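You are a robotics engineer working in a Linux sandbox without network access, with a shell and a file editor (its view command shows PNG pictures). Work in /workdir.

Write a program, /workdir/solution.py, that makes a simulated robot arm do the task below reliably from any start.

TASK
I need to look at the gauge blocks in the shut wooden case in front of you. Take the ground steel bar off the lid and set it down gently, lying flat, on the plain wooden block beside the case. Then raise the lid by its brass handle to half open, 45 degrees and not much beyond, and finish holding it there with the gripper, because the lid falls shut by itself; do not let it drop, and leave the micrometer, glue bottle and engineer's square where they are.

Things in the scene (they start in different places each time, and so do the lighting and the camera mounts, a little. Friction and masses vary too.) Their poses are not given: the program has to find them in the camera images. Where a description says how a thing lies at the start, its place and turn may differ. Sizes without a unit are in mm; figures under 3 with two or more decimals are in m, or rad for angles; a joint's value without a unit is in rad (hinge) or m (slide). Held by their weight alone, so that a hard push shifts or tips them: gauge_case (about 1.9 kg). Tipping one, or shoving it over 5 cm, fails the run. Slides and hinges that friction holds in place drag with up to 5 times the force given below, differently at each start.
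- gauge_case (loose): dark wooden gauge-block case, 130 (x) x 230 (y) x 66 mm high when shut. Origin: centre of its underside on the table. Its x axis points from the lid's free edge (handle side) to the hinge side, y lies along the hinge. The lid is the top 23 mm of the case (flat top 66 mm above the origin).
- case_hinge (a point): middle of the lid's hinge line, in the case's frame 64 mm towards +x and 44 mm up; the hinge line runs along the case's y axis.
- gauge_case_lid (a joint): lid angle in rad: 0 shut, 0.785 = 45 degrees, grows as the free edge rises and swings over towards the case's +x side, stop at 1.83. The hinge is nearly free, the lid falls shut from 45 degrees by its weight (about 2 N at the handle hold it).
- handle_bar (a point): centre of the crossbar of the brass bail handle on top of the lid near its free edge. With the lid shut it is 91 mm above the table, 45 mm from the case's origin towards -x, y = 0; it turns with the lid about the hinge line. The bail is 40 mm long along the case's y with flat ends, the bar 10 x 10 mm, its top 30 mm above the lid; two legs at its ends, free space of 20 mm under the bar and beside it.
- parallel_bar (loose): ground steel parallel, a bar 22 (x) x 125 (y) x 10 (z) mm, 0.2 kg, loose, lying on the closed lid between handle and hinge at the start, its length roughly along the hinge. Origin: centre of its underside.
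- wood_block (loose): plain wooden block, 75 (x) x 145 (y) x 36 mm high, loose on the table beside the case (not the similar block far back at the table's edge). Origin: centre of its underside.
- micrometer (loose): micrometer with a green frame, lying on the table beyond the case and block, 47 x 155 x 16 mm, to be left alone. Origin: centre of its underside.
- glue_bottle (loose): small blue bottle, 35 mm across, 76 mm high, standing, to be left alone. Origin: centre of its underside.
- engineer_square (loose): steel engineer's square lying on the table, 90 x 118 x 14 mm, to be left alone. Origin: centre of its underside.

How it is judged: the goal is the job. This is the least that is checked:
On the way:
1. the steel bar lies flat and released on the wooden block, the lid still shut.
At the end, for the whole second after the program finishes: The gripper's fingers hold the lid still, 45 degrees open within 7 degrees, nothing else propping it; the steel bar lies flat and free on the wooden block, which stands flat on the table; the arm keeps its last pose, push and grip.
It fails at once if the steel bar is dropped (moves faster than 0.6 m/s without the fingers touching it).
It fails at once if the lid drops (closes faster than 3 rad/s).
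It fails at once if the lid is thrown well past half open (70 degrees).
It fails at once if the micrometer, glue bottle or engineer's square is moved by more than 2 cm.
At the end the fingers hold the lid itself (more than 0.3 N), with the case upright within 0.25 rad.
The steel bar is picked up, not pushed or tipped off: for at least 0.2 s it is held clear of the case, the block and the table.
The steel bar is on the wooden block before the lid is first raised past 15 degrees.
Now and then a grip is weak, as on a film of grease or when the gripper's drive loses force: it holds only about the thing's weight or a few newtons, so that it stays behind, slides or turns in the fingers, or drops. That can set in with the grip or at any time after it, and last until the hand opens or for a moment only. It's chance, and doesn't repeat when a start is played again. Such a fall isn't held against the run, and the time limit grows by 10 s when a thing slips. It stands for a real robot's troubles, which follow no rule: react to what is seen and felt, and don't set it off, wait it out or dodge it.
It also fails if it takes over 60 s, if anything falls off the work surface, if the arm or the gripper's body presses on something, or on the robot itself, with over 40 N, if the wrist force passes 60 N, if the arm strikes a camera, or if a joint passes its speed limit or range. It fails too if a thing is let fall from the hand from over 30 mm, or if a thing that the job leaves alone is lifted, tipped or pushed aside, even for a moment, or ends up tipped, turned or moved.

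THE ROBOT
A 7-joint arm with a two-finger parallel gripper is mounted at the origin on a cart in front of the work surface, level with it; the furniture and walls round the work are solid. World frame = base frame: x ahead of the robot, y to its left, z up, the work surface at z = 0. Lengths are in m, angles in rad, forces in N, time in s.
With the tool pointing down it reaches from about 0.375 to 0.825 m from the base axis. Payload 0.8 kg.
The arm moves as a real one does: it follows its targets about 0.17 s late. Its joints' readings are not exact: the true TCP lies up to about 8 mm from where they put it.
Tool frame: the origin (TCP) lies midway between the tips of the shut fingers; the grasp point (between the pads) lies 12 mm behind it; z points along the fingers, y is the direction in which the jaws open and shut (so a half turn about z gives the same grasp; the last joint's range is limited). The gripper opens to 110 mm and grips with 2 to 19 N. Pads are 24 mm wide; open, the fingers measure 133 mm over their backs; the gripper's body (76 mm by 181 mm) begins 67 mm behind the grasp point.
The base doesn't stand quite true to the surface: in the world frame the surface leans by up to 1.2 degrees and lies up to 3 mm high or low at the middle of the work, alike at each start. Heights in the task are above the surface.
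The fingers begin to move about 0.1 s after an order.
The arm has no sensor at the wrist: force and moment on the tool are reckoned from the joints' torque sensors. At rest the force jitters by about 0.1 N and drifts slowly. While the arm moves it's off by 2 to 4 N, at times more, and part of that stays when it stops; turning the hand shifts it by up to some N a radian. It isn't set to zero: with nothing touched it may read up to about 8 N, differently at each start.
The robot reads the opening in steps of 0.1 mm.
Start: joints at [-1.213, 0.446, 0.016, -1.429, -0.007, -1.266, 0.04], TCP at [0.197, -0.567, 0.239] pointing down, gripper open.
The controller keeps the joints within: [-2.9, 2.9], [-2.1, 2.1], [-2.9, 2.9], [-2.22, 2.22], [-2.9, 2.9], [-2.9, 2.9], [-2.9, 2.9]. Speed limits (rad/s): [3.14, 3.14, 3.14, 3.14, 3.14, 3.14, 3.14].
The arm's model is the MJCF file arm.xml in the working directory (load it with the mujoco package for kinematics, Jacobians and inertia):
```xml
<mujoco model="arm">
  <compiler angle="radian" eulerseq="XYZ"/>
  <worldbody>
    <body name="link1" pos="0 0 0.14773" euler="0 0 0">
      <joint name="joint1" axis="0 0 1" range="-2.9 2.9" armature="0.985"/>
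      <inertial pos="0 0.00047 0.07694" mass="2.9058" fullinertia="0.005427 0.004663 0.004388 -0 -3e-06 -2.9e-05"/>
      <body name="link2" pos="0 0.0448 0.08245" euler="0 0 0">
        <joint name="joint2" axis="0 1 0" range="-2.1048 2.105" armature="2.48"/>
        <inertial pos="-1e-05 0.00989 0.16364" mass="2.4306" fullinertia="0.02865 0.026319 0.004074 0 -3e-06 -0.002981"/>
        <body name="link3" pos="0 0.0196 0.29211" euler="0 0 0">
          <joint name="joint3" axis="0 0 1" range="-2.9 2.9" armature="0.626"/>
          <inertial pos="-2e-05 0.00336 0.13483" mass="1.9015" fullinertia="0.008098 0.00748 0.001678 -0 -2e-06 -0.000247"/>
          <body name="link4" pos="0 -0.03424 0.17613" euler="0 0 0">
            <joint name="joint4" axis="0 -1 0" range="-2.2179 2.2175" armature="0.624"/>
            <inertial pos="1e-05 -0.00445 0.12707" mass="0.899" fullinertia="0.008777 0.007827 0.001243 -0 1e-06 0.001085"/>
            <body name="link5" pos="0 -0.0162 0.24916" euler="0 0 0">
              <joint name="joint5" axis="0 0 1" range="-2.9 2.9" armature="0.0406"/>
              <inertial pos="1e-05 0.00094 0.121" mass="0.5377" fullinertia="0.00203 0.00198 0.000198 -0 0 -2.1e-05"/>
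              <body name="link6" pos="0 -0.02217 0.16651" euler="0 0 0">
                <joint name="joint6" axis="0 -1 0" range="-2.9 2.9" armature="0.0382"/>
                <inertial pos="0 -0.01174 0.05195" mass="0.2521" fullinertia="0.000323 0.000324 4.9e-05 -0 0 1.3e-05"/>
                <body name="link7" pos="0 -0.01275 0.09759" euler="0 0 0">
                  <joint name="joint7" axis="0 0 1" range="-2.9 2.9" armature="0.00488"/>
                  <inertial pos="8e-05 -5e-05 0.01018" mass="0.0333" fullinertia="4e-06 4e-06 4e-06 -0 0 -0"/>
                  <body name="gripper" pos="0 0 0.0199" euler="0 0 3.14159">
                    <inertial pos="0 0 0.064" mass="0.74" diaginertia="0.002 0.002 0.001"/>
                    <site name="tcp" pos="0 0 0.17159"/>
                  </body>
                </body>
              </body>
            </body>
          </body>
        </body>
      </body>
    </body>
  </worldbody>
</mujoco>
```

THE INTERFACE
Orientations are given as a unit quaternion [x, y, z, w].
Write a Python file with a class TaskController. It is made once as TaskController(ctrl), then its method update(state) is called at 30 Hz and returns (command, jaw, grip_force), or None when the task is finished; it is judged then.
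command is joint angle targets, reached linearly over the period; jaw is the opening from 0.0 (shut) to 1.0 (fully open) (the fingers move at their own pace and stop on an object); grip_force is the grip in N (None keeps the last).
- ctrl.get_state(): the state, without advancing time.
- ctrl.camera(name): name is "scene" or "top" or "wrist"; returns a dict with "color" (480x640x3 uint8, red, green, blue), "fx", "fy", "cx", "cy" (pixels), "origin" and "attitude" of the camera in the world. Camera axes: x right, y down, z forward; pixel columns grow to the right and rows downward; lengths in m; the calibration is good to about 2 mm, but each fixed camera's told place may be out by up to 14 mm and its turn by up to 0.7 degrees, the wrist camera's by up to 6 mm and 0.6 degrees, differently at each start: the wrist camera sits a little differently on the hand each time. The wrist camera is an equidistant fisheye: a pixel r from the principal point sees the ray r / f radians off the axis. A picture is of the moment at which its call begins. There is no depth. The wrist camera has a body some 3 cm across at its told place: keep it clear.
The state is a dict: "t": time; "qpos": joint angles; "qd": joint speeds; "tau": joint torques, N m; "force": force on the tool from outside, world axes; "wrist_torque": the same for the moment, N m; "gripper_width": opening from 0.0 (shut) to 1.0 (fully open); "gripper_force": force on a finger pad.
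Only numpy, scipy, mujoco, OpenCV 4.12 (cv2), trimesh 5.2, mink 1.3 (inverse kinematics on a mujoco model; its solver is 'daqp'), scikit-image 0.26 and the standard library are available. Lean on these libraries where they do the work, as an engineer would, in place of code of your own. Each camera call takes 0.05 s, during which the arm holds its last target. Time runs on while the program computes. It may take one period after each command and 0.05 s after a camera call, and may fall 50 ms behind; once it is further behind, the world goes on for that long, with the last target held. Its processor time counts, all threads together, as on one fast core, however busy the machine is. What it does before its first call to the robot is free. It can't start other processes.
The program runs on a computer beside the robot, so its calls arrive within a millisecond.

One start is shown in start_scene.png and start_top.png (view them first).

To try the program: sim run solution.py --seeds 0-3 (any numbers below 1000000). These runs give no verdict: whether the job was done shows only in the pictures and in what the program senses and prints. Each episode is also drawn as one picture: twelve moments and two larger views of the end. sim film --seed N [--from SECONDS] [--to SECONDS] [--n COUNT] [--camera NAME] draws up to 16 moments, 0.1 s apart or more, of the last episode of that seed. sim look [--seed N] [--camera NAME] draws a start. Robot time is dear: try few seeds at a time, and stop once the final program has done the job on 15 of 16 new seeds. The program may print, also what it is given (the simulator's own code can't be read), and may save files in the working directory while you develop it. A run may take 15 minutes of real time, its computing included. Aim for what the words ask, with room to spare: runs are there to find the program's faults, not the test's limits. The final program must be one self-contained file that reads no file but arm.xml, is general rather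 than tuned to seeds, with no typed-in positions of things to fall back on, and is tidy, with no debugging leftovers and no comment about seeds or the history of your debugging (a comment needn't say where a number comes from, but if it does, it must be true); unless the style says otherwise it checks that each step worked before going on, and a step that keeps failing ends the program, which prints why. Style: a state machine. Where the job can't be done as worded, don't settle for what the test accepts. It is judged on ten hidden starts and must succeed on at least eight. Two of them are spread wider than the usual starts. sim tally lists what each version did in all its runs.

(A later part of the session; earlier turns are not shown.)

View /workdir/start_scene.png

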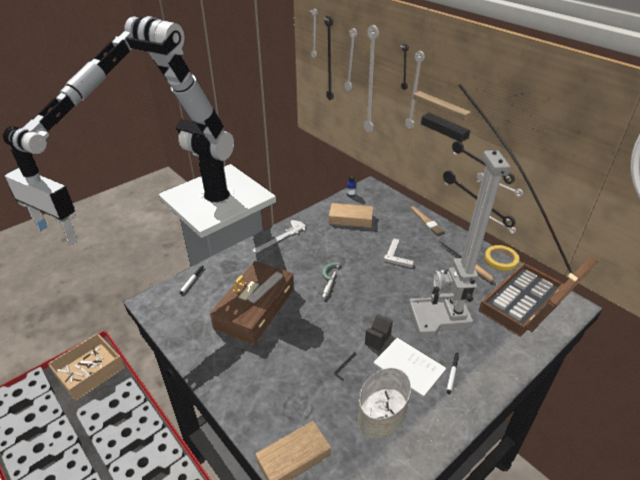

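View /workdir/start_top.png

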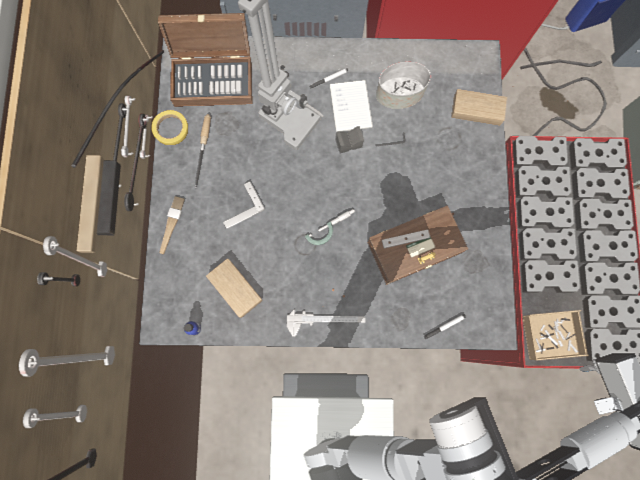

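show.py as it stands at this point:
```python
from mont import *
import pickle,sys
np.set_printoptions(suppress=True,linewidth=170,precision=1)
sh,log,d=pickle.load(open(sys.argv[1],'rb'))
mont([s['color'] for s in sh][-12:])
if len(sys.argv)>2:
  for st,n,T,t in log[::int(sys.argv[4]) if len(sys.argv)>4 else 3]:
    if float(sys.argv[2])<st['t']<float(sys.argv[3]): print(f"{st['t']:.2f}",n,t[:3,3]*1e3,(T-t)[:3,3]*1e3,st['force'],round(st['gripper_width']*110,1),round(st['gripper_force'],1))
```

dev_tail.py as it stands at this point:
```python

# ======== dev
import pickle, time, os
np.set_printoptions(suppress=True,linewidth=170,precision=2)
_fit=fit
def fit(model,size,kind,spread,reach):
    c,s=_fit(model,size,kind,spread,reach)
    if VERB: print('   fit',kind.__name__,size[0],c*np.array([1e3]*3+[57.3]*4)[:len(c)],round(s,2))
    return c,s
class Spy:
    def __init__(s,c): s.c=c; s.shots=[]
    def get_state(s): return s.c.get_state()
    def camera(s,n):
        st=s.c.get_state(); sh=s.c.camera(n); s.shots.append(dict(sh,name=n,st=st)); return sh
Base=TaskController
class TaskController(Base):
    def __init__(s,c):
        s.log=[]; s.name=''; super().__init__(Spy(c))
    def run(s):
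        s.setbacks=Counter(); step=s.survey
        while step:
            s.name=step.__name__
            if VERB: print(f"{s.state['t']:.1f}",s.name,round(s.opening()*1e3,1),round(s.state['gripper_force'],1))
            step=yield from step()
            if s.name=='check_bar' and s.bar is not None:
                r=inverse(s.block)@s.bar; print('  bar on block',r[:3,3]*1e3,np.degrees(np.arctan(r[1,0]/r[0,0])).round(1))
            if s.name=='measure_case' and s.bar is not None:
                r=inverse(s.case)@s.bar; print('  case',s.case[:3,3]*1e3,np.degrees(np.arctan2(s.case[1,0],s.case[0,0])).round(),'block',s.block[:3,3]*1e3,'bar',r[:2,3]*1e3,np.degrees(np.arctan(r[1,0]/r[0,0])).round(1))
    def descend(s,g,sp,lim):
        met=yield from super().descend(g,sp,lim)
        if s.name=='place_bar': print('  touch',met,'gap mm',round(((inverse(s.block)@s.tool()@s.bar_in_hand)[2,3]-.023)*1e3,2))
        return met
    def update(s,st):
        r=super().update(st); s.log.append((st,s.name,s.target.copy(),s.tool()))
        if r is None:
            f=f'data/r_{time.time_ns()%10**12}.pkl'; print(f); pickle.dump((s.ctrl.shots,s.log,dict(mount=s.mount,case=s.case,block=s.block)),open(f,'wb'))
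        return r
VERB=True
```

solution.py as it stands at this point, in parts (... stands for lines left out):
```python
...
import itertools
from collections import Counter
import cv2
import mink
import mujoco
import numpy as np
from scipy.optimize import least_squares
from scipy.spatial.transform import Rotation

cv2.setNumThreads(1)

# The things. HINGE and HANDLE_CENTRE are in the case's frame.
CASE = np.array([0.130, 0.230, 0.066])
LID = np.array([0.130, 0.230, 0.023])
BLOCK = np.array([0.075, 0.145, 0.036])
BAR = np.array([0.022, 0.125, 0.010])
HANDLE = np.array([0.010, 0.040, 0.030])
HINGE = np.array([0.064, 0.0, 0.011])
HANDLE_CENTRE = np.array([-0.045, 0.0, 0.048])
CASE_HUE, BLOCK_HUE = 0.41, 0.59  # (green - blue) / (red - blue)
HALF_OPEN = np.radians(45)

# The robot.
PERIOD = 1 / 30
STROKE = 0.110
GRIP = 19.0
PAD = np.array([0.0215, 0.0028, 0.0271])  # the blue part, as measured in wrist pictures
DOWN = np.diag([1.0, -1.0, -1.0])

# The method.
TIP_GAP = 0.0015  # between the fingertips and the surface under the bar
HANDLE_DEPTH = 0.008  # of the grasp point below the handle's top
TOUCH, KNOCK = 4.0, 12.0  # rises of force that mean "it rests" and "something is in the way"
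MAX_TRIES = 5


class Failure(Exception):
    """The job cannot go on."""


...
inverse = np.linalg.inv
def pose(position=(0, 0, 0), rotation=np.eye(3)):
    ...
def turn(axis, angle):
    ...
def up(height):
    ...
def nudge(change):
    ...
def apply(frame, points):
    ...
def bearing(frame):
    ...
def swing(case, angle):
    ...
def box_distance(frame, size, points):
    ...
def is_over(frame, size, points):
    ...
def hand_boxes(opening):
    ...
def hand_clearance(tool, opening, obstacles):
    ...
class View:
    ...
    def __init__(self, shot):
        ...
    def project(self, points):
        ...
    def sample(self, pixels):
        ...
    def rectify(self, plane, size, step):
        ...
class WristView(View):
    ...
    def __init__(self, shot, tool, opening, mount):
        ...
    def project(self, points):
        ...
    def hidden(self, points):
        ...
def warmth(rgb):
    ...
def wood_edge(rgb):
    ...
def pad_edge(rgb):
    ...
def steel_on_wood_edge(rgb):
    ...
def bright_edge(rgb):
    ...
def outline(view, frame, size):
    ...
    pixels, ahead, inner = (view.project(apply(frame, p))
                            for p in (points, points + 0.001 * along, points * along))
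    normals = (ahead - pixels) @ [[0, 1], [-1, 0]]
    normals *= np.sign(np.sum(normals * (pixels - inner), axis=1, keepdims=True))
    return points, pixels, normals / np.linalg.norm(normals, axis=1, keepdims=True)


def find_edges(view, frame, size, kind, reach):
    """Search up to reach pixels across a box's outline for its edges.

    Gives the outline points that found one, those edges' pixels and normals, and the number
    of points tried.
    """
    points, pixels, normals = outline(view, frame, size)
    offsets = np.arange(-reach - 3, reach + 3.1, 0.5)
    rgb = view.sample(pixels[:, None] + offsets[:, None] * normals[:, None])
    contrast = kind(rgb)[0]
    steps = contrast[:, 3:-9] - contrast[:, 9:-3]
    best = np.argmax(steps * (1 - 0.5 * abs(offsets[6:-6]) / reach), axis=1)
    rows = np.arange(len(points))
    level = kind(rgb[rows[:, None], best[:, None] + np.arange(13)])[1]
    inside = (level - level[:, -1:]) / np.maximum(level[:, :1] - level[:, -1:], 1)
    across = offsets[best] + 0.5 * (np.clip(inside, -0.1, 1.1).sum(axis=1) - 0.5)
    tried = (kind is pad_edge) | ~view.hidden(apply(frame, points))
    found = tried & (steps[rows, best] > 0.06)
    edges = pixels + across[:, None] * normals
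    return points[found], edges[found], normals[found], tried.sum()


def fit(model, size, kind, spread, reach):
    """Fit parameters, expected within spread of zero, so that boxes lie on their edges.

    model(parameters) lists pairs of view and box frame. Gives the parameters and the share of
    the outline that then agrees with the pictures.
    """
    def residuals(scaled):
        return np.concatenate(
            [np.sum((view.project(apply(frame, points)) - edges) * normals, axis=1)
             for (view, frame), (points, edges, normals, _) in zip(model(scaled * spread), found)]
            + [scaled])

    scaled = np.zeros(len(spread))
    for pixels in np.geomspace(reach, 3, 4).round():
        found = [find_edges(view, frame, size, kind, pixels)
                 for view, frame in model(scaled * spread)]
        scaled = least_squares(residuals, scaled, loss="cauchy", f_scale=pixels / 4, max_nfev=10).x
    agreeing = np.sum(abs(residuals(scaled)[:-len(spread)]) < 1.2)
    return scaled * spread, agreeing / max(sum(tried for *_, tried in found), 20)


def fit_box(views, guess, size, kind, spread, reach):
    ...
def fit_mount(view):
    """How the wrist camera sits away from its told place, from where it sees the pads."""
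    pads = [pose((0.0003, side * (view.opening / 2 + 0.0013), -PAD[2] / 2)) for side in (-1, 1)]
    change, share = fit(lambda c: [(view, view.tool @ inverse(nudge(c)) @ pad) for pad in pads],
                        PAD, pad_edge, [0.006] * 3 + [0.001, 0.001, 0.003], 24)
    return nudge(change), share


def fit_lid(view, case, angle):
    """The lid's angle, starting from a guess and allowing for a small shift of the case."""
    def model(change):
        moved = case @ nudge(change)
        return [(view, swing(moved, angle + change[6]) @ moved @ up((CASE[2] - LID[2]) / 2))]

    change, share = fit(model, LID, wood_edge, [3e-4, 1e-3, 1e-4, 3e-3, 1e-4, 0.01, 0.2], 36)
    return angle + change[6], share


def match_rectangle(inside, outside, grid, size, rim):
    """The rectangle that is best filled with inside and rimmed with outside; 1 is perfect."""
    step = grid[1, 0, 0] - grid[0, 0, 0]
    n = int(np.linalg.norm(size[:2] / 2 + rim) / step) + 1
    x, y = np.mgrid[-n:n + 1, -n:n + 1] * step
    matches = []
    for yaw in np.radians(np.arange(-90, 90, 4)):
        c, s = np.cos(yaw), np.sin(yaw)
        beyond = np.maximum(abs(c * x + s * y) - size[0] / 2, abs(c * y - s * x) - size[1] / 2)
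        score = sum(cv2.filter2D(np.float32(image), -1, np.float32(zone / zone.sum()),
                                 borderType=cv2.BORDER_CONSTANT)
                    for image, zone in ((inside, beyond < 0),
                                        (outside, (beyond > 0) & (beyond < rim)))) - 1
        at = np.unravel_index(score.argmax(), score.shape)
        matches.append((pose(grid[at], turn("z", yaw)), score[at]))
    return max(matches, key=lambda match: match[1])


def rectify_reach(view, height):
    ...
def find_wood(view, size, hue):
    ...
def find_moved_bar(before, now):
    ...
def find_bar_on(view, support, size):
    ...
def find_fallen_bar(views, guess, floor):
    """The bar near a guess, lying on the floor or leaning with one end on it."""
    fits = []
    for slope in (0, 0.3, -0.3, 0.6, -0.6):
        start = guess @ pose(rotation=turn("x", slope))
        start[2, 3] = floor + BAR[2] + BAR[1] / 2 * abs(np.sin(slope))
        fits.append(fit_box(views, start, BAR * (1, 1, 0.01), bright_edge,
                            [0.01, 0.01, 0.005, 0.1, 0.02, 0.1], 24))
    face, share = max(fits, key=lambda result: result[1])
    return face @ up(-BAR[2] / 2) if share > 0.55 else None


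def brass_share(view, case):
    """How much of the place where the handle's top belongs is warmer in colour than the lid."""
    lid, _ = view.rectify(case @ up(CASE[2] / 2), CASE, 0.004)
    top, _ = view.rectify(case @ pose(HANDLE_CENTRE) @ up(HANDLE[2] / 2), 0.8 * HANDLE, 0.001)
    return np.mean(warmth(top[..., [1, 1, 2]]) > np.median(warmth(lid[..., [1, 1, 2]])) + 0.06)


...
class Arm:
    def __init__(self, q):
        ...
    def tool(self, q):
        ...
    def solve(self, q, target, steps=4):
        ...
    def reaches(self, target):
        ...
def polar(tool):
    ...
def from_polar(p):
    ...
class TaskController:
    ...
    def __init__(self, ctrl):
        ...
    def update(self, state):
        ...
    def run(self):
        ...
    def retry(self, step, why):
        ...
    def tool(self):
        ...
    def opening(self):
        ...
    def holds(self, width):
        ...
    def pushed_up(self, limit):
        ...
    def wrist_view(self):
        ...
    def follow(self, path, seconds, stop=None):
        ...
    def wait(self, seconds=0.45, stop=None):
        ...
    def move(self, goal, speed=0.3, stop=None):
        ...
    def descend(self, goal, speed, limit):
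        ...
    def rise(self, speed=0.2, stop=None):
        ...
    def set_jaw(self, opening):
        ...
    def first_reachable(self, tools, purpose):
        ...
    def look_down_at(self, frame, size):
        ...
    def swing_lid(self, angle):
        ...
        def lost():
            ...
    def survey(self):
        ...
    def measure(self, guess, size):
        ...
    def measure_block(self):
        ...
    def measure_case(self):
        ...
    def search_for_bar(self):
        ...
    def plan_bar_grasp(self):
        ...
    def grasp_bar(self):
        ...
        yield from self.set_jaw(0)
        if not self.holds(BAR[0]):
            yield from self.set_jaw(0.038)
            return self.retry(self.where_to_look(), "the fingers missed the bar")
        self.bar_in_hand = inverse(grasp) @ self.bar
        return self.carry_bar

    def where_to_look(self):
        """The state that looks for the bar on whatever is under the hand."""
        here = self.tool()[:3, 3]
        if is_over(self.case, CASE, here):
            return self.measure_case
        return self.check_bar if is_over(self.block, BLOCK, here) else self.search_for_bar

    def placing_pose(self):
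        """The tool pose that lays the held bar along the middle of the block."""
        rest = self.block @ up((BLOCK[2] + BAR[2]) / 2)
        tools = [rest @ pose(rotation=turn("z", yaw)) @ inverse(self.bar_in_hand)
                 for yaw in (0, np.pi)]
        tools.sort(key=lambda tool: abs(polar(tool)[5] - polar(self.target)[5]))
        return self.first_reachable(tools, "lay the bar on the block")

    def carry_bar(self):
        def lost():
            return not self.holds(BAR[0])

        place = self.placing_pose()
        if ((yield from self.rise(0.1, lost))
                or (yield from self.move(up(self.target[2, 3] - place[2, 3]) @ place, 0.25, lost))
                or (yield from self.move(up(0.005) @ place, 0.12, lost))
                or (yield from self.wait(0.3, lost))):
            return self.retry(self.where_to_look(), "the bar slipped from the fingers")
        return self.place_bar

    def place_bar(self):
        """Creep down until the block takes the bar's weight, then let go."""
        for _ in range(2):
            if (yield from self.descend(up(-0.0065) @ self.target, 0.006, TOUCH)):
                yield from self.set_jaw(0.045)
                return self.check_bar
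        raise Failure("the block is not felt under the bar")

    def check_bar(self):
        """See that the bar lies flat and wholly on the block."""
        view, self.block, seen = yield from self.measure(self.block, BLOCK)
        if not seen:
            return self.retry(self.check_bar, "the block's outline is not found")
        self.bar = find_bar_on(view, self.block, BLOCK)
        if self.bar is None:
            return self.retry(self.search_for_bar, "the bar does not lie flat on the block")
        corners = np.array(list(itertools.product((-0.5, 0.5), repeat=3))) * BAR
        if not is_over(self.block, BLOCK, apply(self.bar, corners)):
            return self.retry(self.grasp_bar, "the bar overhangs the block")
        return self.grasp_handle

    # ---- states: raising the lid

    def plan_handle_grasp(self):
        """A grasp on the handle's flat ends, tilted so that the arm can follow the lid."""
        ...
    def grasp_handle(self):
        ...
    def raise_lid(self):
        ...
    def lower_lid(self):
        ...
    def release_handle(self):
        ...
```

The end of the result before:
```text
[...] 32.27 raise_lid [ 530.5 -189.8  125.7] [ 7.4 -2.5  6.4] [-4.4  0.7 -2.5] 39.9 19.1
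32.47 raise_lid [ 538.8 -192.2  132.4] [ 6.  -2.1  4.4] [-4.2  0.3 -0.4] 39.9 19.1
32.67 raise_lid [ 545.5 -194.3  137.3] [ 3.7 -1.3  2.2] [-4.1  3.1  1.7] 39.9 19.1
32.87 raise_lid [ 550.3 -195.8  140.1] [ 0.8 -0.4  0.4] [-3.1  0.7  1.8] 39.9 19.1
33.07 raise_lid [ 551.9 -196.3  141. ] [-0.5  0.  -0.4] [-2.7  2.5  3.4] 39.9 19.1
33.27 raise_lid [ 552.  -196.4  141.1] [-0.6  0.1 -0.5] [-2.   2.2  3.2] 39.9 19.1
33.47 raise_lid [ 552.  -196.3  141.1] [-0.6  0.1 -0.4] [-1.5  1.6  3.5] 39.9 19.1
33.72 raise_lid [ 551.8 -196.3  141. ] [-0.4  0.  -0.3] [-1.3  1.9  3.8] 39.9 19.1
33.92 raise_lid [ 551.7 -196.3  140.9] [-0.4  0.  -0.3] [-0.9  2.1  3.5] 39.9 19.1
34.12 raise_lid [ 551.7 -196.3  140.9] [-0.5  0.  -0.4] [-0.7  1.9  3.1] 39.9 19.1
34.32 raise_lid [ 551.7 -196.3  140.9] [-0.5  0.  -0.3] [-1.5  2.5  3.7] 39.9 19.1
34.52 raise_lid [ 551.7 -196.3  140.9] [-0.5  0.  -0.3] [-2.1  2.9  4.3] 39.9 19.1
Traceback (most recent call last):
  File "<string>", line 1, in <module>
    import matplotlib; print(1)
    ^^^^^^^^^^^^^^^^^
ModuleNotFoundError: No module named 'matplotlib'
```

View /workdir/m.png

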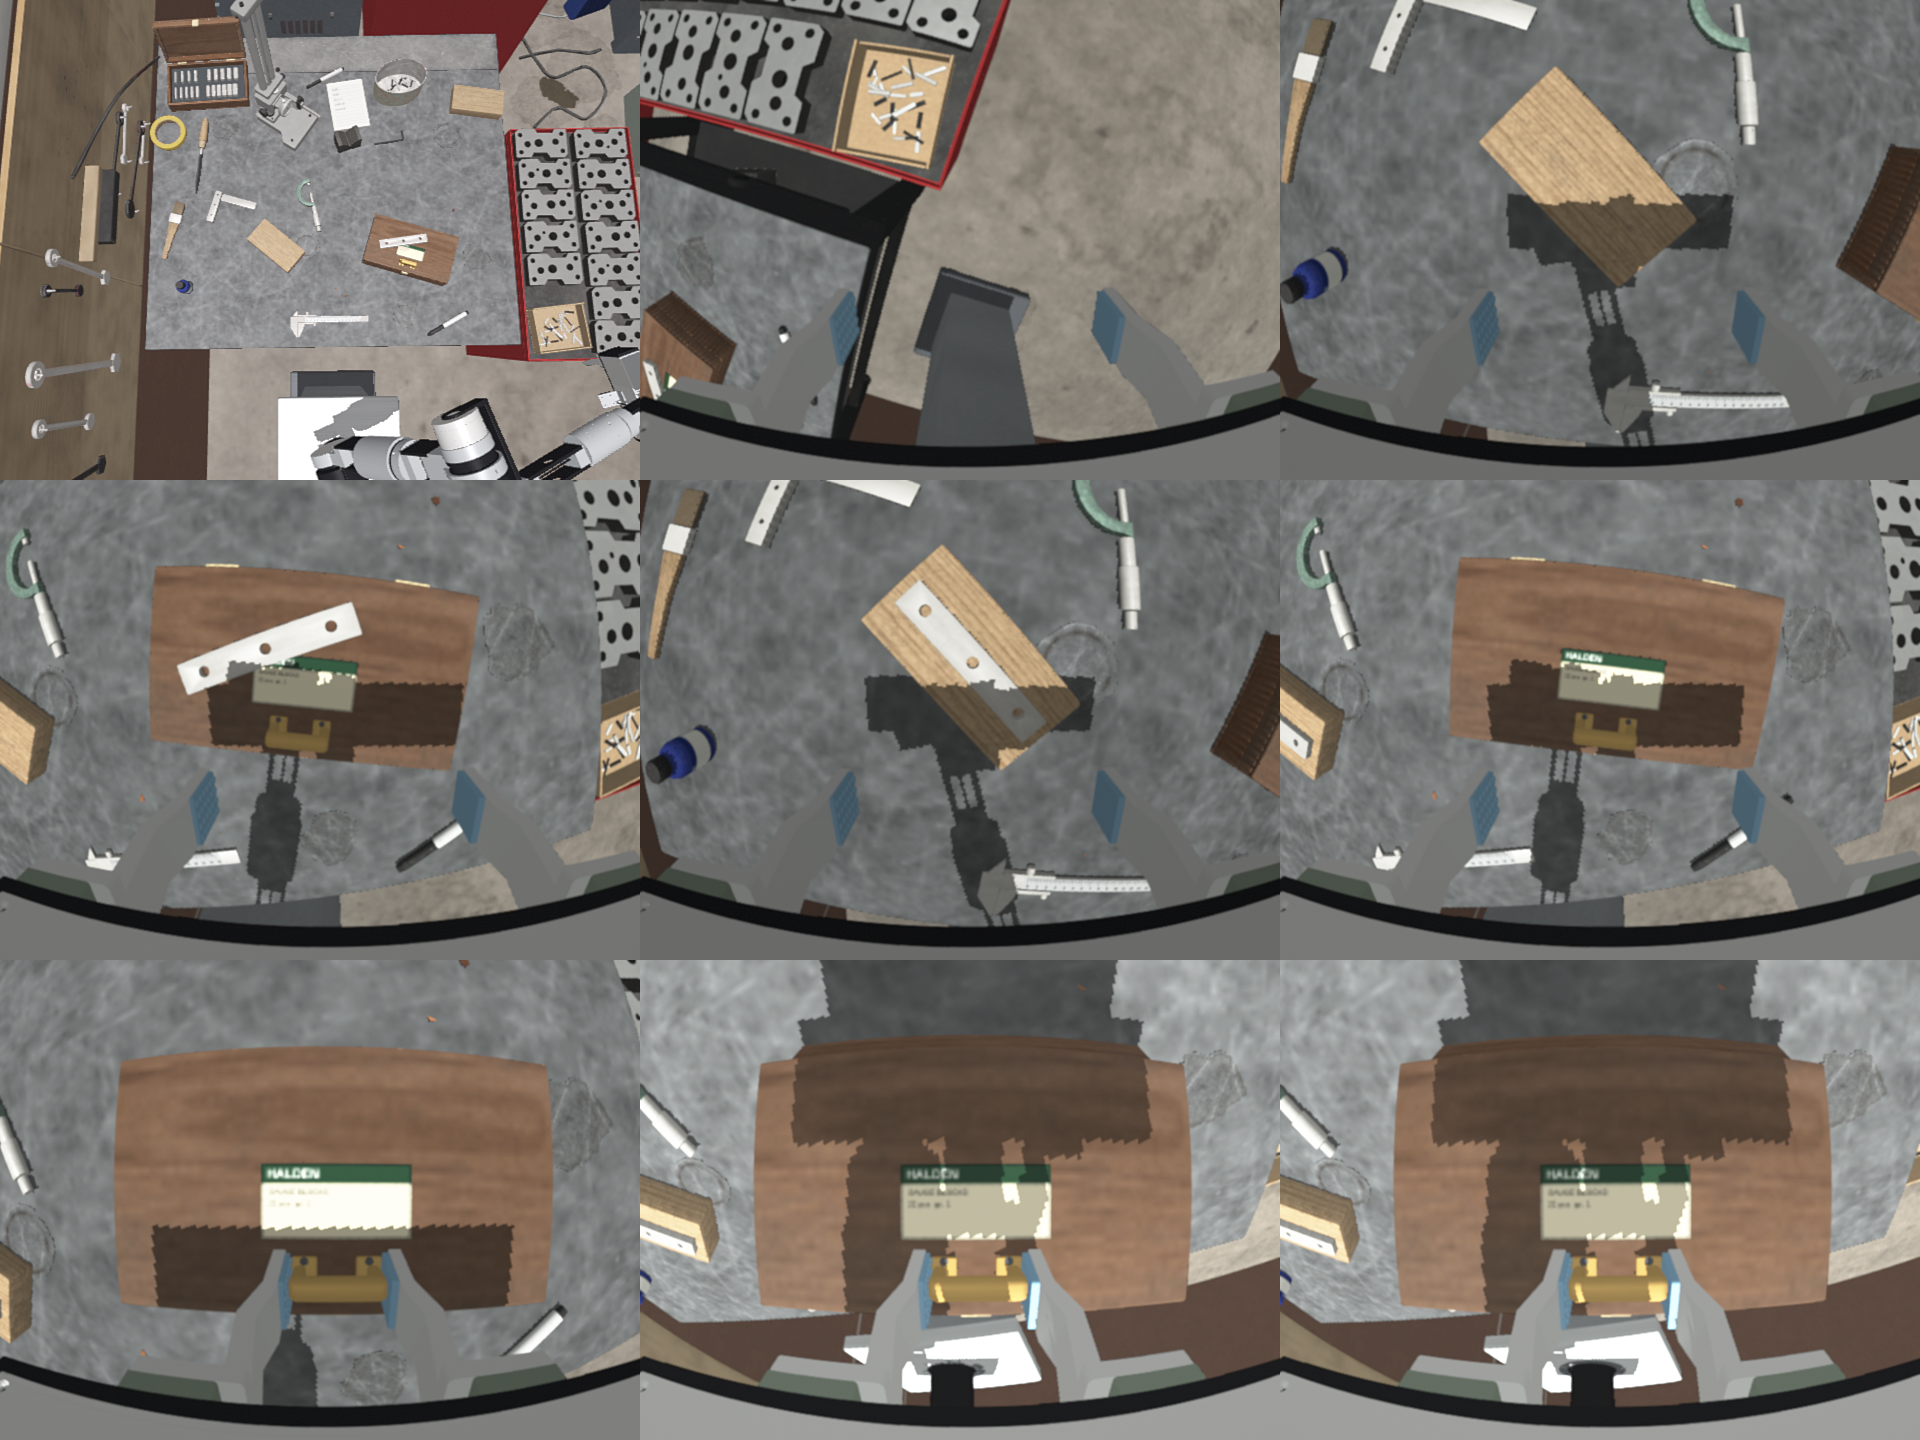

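```bash
cd /workdir; sim film --seed 3 --from 15.1 --to 20.1 --n 12 --camera wrist; python show.py data/r_909153507702.pkl 37.5 40.2 3; ls -t pics | head -1
```

```text
picture: /workdir/pics/part_0_3.png
37.56 carry_bar [ 481.1 -188.2  108.9] [ -1.2   0.1 -19.2] [ 1.1  0.4 -2.6] 21.9 19.0
37.66 carry_bar [ 481.2 -188.3  101.2] [ -1.3   0.2 -24.4] [ 0.7 -0.  -2.8] 21.9 19.0
37.76 carry_bar [ 480.6 -188.2   89.3] [ -0.8   0.  -25.4] [ 0.9 -0.8 -3.7] 21.9 19.0
37.86 carry_bar [ 480.1 -188.1   76. ] [ -0.2  -0.  -22.9] [ 0.5 -1.4 -3.6] 21.9 19.0
37.96 carry_bar [ 479.8 -188.1   63.3] [  0.1  -0.1 -17.6] [ 0.8 -0.9 -2.9] 21.9 19.0
38.06 carry_bar [ 479.5 -188.    52.9] [  0.3  -0.1 -10.7] [ 0.7 -0.1 -2.4] 21.9 19.0
38.16 carry_bar [ 479.5 -188.    46.1] [ 0.4 -0.1 -4.5] [ 1.  -1.2 -2.4] 21.9 19.0
38.26 carry_bar [ 479.6 -188.1   43. ] [ 0.2 -0.1 -1.4] [ 1.  -1.8 -2. ] 21.9 19.0
38.36 carry_bar [ 479.9 -188.2   42.1] [-0.   0.  -0.5] [ 1.  -1.9 -1.7] 21.9 19.0
38.46 carry_bar [ 480.1 -188.2   42. ] [-0.2  0.1 -0.4] [ 1.4 -1.9 -1.7] 21.9 19.0
38.56 place_bar [ 480.1 -188.2   41.9] [-0.2  0.1 -0.3] [ 1.4 -2.  -1.6] 21.9 19.0
38.66 place_bar [ 480.  -188.2   41.8] [-0.1  0.  -0.3] [ 1.4 -1.9 -1.6] 21.9 19.0
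38.76 place_bar [ 480.  -188.2   41.7] [-0.1  0.  -0.4] [ 1.3 -1.7 -1.9] 21.9 19.0
38.86 place_bar [ 479.9 -188.2   41.6] [-0.1  0.  -0.6] [ 1.  -1.6 -2.1] 21.9 19.0
38.96 place_bar [ 479.9 -188.2   41.3] [-0.   0.  -0.9] [ 1.  -1.5 -2.7] 21.9 19.0
39.06 place_bar [ 479.9 -188.2   40.9] [-0.   0.  -1.1] [ 1.4 -1.2 -2.1] 21.9 19.0
39.16 place_bar [ 479.9 -188.2   40.3] [-0.   0.  -1.3] [ 1.4 -0.7 -1.9] 21.9 19.0
39.26 place_bar [ 479.9 -188.2   39.7] [-0.   0.  -1.5] [ 1.1 -1.2 -1.8] 21.9 19.0
39.36 place_bar [ 479.9 -188.2   39.4] [-0.  0.  0.] [-0.4 -0.4  3.7] 21.9 21.0
39.46 place_bar [ 480.4 -188.7   39.5] [-0.5  0.5 -0.1] [ 1.6 -2.6  1.8] 23.5 1.1
39.56 place_bar [ 480.7 -189.    39.5] [-0.8  0.8 -0.1] [ 2.4 -2.3  2.6] 35.0 1.7
39.66 place_bar [ 480.7 -189.    39.6] [-0.8  0.8 -0.1] [ 2.5 -2.1  4.1] 43.6 2.5
39.76 place_bar [ 480.4 -188.9   39.6] [-0.6  0.7 -0.1] [ 2.7 -1.7  3.9] 44.9 2.4
39.86 place_bar [ 480.3 -188.8   39.5] [-0.4  0.6 -0.1] [ 2.9 -1.3  3.6] 45.0 2.2
39.96 check_bar [ 480.1 -188.7   39.5] [-0.3  0.5 -0.1] [ 2.8 -1.1  3.4] 45.0 2.1
40.06 check_bar [ 480.  -188.7   39.5] [-0.2  0.5  2.8] [ 2.7 -0.9  3.2] 45.0 2.0
40.16 check_bar [ 479.3 -188.4   39.5] [ 0.5  0.2 12.2] [ 3.2 -0.8  2. ] 45.0 1.4
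part_0_3.png
```

View /workdir/pics/part_0_3.png

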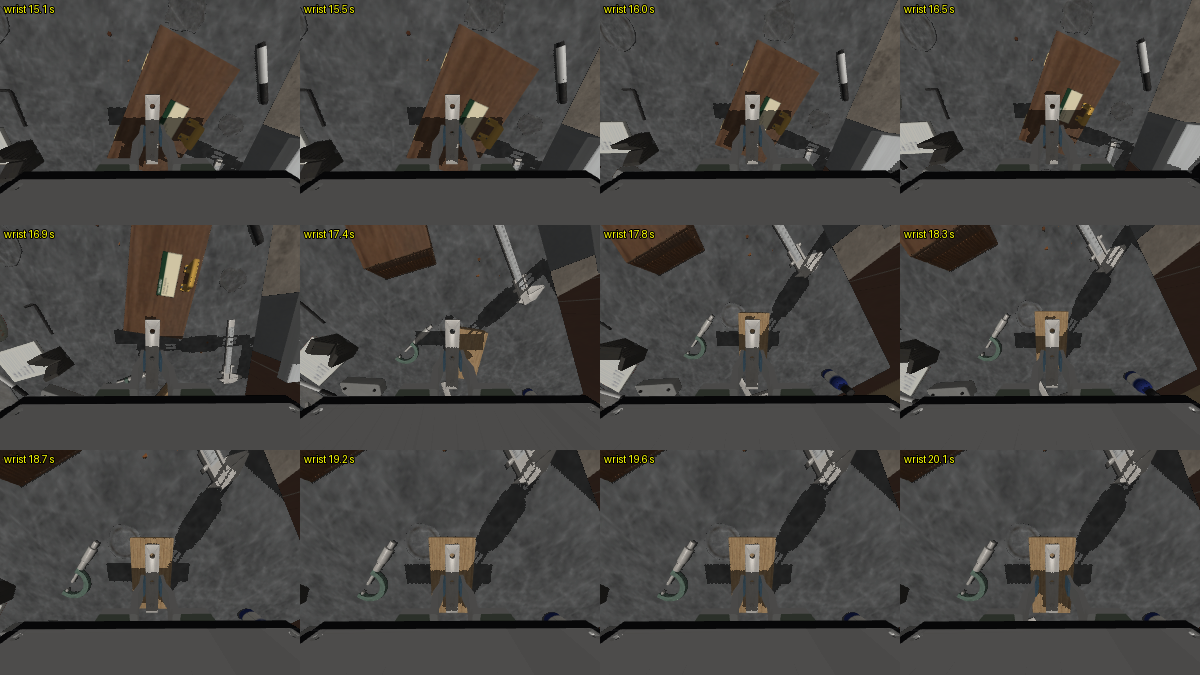

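```bash
cd /workdir; cat > ed.py <<'E'
def edit(pairs,f='solution.py'):
    s=open(f).read()
    for a,b in pairs:
        assert s.count(a)==1,(s.count(a),a)
        s=s.replace(a,b)
    open(f,'w').write(s)
def between(a,b,f='solution.py'):
    s=open(f).read(); i=s.index(a); return s[i:s.index(b,i)]
E
cat > e1.py <<'E'
from ed import *
edit([
('''PAD = np.array([0.0215, 0.0028, 0.0271])  # the blue part, as measured in wrist pictures
''','''PAD = np.array([0.0215, 0.0028, 0.0271])  # the blue part, as measured in wrist pictures
PAD_SETBACK = 0.017  # from the fingertip to the middle of the blue part
'''),
("0.0013), -PAD[2] / 2))","0.0013), -PAD_SETBACK))"),
("def find_edges(view, frame, size, kind, reach):","def find_edges(view, frame, size, kind, reach, skip):"),
("""    found = tried & (steps""","""    if skip:
        tried &= ~skip(points)
    found = tried & (steps"""),
("def fit(model, size, kind, spread, reach):","def fit(model, size, kind, spread, reach, skip=None):"),
("""    model(parameters) lists pairs of view and box frame. Gives the parameters and the share of
    the outline that then agrees with the pictures.
""","""    model(parameters) lists pairs of view and box frame; skip(points) marks outline points to
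    leave out. Gives the parameters and the share of the outline that agrees with the pictures.
"""),
("size, kind, pixels)","size, kind, pixels, skip)"),
(between("def fit_lid","def match_rect"),'''def fit_lid(view, case, angle):
    """The lid's angle, starting from a guess and allowing for a small shift of the case.

    The edge on the hinge side is left out, because it is seen against the case's own wood.
    """
    def model(change):
        moved = case @ pose((0, change[1], 0), turn("xz", change[2:]))
        return [(view, swing(moved, angle + change[0]) @ moved @ up(CASE[2] / 2))]

    change, share = fit(model, CASE * FACE, wood_edge, [0.2, 0.002, 0.003, 0.01], 36,
                        skip=lambda points: points[:, 0] > 0.04)
    return angle + change[0], share


def fit_bar_top(views, bar, spread):
    """The bar's pose from its bright top face, whatever lies behind it."""
    face, share = fit_box(views, bar @ up(BAR[2] / 2), BAR * FACE, bright_edge, spread, 24)
    return face @ up(-BAR[2] / 2), share


'''),
("CASE_HUE, BLOCK_HUE =","FACE = np.array([1, 1, 0.001])  # flattens a box to one face\nCASE_HUE, BLOCK_HUE ="),
("LID = np.array([0.130, 0.230, 0.023])\n",""),
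(between("        start[2, 3] = floor","def brass_share"),'''        start[2, 3] = floor + BAR[2] / 2 + BAR[1] / 2 * abs(np.sin(slope))
        fits.append(fit_bar_top(views, start, [0.01, 0.01, 0.005, 0.1, 0.02, 0.1]))
    bar, share = max(fits, key=lambda result: result[1])
    return bar if share > 0.55 else None


'''),
(between("    def where_to_look","    def placing_pose"),'''    def where_to_look(self):
        """The state that looks for the bar on whatever was under it when it was last known."""
        if is_over(self.case, CASE, self.bar[:3, 3]):
            return self.measure_case
        if is_over(self.block, BLOCK, self.bar[:3, 3]):
            return self.check_bar
        return self.search_for_bar

    def bar_lost(self):
        """Keep track of the held bar; True once the fingers have shut on nothing."""
        if self.holds(BAR[0]):
            self.bar = self.tool() @ self.bar_in_hand
        return self.holds(0)

'''),
(between("    def carry_bar","    def check_bar"),'''    def carry_bar(self):
        """Bring the bar over the block, and see whether it has shifted in the fingers."""
        place, lost = self.placing_pose(), self.bar_lost
        if ((yield from self.rise(0.1, lost))
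                or (yield from self.move(up(self.target[2, 3] - place[2, 3]) @ place, 0.25, lost))
                or (yield from self.move(up(0.02) @ place, 0.12, lost))
                or (yield from self.wait(0.25, lost))):
            return self.retry(self.where_to_look(), "the bar slipped from the fingers")
        view = self.wrist_view()
        bar, share = fit_bar_top([view], view.tool @ self.bar_in_hand,
                                 [0.001, 0.003, 0.002, 0.01, 0.001, 0.01])
        if share > 0.6:
            self.bar_in_hand = inverse(view.tool) @ bar
        return self.place_bar

    def place_bar(self):
        """Creep down until the block takes the bar's weight, then let go."""
        place = self.placing_pose()
        touched = self.pushed_up(TOUCH)
        yield from self.descend(up(0.006) @ place, 0.04, KNOCK)
        while not touched():
            if self.bar_lost():
                return self.retry(self.check_bar, "the bar slipped from the fingers")
            if self.target[2, 3] < place[2, 3] - 0.01:
                raise Failure("the block is not felt under the bar")
            self.target = up(-CREEP * PERIOD) @ self.target
            yield
        self.target = self.tool()
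        yield from self.set_jaw(0.045)
        return self.check_bar

'''),
("MAX_TRIES = 5","CREEP = 0.007  # the speed at which the bar meets the block\nMAX_TRIES = 5"),
])
edit([("def fit(model,size,kind,spread,reach):\n    c,s=_fit(model,size,kind,spread,reach)","def fit(model,size,kind,spread,reach,skip=None):\n    c,s=_fit(model,size,kind,spread,reach,skip)"),
("c*np.array([1e3]*3+[57.3]*4)[:len(c)]","c*np.array([1e3]*3+[57.3]*3 if len(c)==6 else [57.3,1e3,57.3,57.3])")],'dev_tail.py')
E
python e1.py; cat > t5.py <<'E'
from solution import *
import pickle,glob
np.set_printoptions(suppress=True,precision=2)
for f in sorted(glob.glob('data/p1*')):
    sh=pickle.load(open(f,'rb'))[0]
    for k in (1,5):
        m,s=fit_mount(WristView(sh[k],sh[k]['tool'],.11,np.eye(4)));print(m[:3,3]*1e3,Rotation.from_matrix(m[:3,:3]).as_rotvec()*57.3,s)
E
python t5.py; cat solution.py dev_tail.py > dev.py; sim run dev.py --seeds 5-8
```

```text
[-0.74 -1.01  0.52] [-0.44  0.01 -0.13] 0.9933333333333333
[-0.8  -0.97  0.6 ] [-0.93  0.   -0.48] 0.9966666666666667
[ 1.92  3.21 -0.87] [-0.41 -0.   -0.  ] 0.99
[ 1.94  3.17 -0.96] [-0.78 -0.   -0.24] 1.0
[ 4.01 -1.86 -2.49] [-0.   -0.   -0.39] 0.9766666666666667
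[ 3.89 -1.87 -2.47] [-0.42  0.   -0.65] 0.9566666666666667
seed 5: ran (33.54 s, 1.14 s of it while the program computed)
  peaks (forces smoothed over 0.04 s; joint_speed as a share of its limit): {'wrist_N': 9.11, 'joint_speed': 0.49}
  printed:
    0.0 survey 110.0 0.0
       fit pad_edge 0.0215 [-4.6  -2.34 -4.39 -0.02 -0.   -0.32] 1.0
    0.1 measure_block 110.0 0.0
       fit wood_edge 0.075 [-0.54 -0.57 -2.64  0.06  0.04  0.54] 1.0
    4.4 measure_case 110.0 0.0
       fit wood_edge 0.13 [ 0.5  -0.9   2.85 -0.37  0.22  0.13] 0.98
       fit steel_on_wood_edge 0.022 [ 0.52 -1.1   0.03 -0.    0.   -0.93] 0.76
      case [ 536.44 -286.41   35.85] -16.0 block [617.72 148.97  15.36] bar [ 15.77 -19.95] 13.1
    6.9 grasp_bar 110.0 0.0
    11.3 carry_bar 21.8 19.0
       fit bright_edge 0.022 [-0.06 -0.08 -0.73  0.06 -0.    0.09] 1.0
    15.6 place_bar 21.8 19.0
      touch False gap mm 6.1
    18.6 check_bar 45.0 0.0
       fit wood_edge 0.075 [ 1.44  0.44 -0.11  0.06  0.03 -2.  ] 1.0
       fit steel_on_wood_edge 0.022 [ 0.31  0.54  0.02  0.   -0.   -1.84] 1.0
      bar on block [ 0.79  0.05 23.02] 0.2
    21.3 grasp_handle 110.0 0.0
       fit wood_edge 0.13 [ 0.8   3.    0.04 -0.24  0.41  2.  ] 0.94
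    26.8 raise_lid 39.9 19.0
       fit wood_edge 0.13 [-0.41  0.01 -0.   -0.13] 1.0
       fit wood_edge 0.13 [ 0.52  0.05  0.   -0.02] 1.0
       fit wood_edge 0.13 [-0.06  0.33  0.   -0.03] 1.0
    Done: the bar is on the block and the lid is held at 44.9 degrees.
    data/r_551501572786.pkl
seed 6: ran (30.85 s, 1.15 s of it while the program computed)
  peaks (forces smoothed over 0.04 s; joint_speed as a share of its limit): {'wrist_N': 7.44, 'joint_speed': 0.52}
  printed:
    0.0 survey 110.0 0.0
       fit pad_edge 0.0215 [-0.34 -2.66  2.64 -0.52  0.   -0.08] 0.99
    0.1 measure_block 110.0 0.0
       fit wood_edge 0.075 [ 0.31  1.52  2.02 -0.73  0.02 -1.44] 1.0
    3.4 measure_case 110.0 0.0
       fit wood_edge 0.13 [-0.28  1.7   0.05 -0.27  1.21  1.23] 0.95
       fit steel_on_wood_edge 0.022 [-0.9   0.37  0.04 -0.   -0.    1.6 ] 0.77
      case [481.08 139.18  33.05] 13.0 block [ 505.43 -161.65   20.02] bar [ 2.15 -4.54] -4.4
    5.4 grasp_bar 110.0 0.0
    9.9 carry_bar 21.8 19.0
       fit bright_edge 0.022 [-0.03 -0.49  0.02  0.    0.    0.05] 1.0
    13.6 place_bar 21.8 19.0
      touch False gap mm 6.11
    16.4 check_bar 45.0 0.0
       fit wood_edge 0.075 [ 1.51  0.47  0.   -0.8   0.01  2.  ] 1.0
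       fit steel_on_wood_edge 0.022 [-0.54  0.69  0.03 -0.   -0.    2.05] 1.0
      bar on block [-0.01  0.21 23.03] 0.1
    19.0 grasp_handle 110.0 0.0
       fit wood_edge 0.13 [ 1.05 -1.01  0.   -0.31  1.16  2.01] 0.93
    24.1 raise_lid 39.9 19.0
       fit wood_edge 0.13 [-0.2  -0.11 -0.    0.02] 1.0
       fit wood_edge 0.13 [ 2.04  0.35 -0.03 -1.66] 0.66
       fit wood_edge 0.13 [-0.51  0.43 -0.03 -1.28] 0.69
    Done: the bar is on the block and the lid is held at 44.5 degrees.
    data/r_550227141552.pkl
seed 7: ran (32.37 s, 1.07 s of it while the program computed)
  peaks (forces smoothed over 0.04 s; joint_speed as a share of its limit): {'wrist_N': 13.59, 'joint_speed': 0.5}
  printed:
    0.0 survey 110.0 0.0
       fit pad_edge 0.0215 [-0.21  0.69 -0.44 -0.02  0.01  0.24] 0.97
    0.1 measure_block 110.0 0.0
       fit wood_edge 0.075 [-0.12 -1.65 -2.82 -0.06  0.13  3.02] 1.0
    4.4 measure_case 110.0 0.0
       fit wood_edge 0.13 [ 1.84 -0.77  2.04 -0.58  0.71 -0.52] 0.92
       fit steel_on_wood_edge 0.022 [-0.34 -0.13  2.59  0.   -0.   -1.42] 1.0
      case [ 507.   -133.34   35.04] -21.0 block [606.53 169.91  15.18] bar [ 40.67 -17.14] 0.6
    6.5 grasp_bar 110.0 0.0
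    10.8 carry_bar 21.8 19.0
       fit bright_edge 0.022 [-0.02 -0.57 -2.4  -0.09 -0.    0.03] 0.97
    14.6 place_bar 21.7 19.0
      touch False gap mm 6.14
    17.4 check_bar 45.0 0.0
       fit wood_edge 0.075 [ 1.48  0.55 -0.14 -0.06  0.13  1.99] 1.0
       fit steel_on_wood_edge 0.022 [-0.88  0.73  0.03 -0.   -0.    2.  ] 1.0
      bar on block [-0.35  0.26 23.03] 0.0
    20.4 grasp_handle 110.0 0.0
       fit wood_edge 0.13 [ 1.02 -0.97 -0.06 -0.67  0.73  1.99] 0.93
    25.6 raise_lid 39.9 19.0
       fit wood_edge 0.13 [-0.16 -0.12 -0.   -0.07] 1.0
       fit wood_edge 0.13 [1.   0.71 0.01 0.19] 1.0
       fit wood_edge 0.13 [0.86 0.7  0.01 0.18] 1.0
    Done: the bar is on the block and the lid is held at 45.9 degrees.
    data/r_552548693623.pkl
seed 8: ran (33.31 s, 1.04 s of it while the program computed)
  peaks (forces smoothed over 0.04 s; joint_speed as a share of its limit): {'wrist_N': 12.35, 'joint_speed': 0.52}
  printed:
    0.0 survey 110.0 0.0
       fit pad_edge 0.0215 [ 0.99  1.05 -0.45  0.    0.   -0.46] 0.95
    0.1 measure_block 110.0 0.0
       fit wood_edge 0.075 [ 0.33 -0.38 -0.97 -0.06  0.08 -0.77] 1.0
    3.8 measure_case 110.0 0.0
       fit wood_edge 0.13 [ 0.4  -1.06 -3.11 -0.46  0.79 -0.38] 0.98
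       fit steel_on_wood_edge 0.022 [-0.39 -0.74  0.03  0.    0.    0.44] 0.86
      case [561.13 292.34  29.89] -4.0 block [ 659.37 -112.98   17.03] bar [16.98  8.17] 26.4
    6.1 grasp_bar 110.0 0.0
    10.8 carry_bar 21.8 19.0
       fit bright_edge 0.022 [-0.07 -0.92 -0.05 -0.02 -0.   -0.01] 1.0
    14.9 place_bar 21.8 19.0
      touch False gap mm 6.12
    17.8 check_bar 45.0 0.0
       fit wood_edge 0.075 [ 1.48  0.45  0.01 -0.09  0.07  1.98] 1.0
       fit steel_on_wood_edge 0.022 [-0.29  0.97  0.01  0.    0.    2.07] 1.0
      bar on block [ 0.24  0.48 23.01] 0.1
    20.9 grasp_handle 110.0 0.0
       fit wood_edge 0.13 [ 0.92  3.01 -0.06 -0.61  0.8   2.01] 0.93
    26.5 raise_lid 39.9 19.0
       fit wood_edge 0.13 [-0.26 -0.83 -0.   -0.07] 0.94
       fit wood_edge 0.13 [ 1.89  0.01 -0.02 -1.33] 0.63
       fit wood_edge 0.13 [ 0.31 -0.04 -0.02 -1.21] 0.67
    Done: the bar is on the block and the lid is held at 45.3 degrees.
    data/r_552848108365.pkl
seed 5 drawn, picture: /workdir/pics/film_11_5.png
seed 6 drawn, picture: /workdir/pics/film_11_6.png
seed 7 drawn, picture: /workdir/pics/film_11_7.png
seed 8 drawn, picture: /workdir/pics/film_11_8.png
4 run
```

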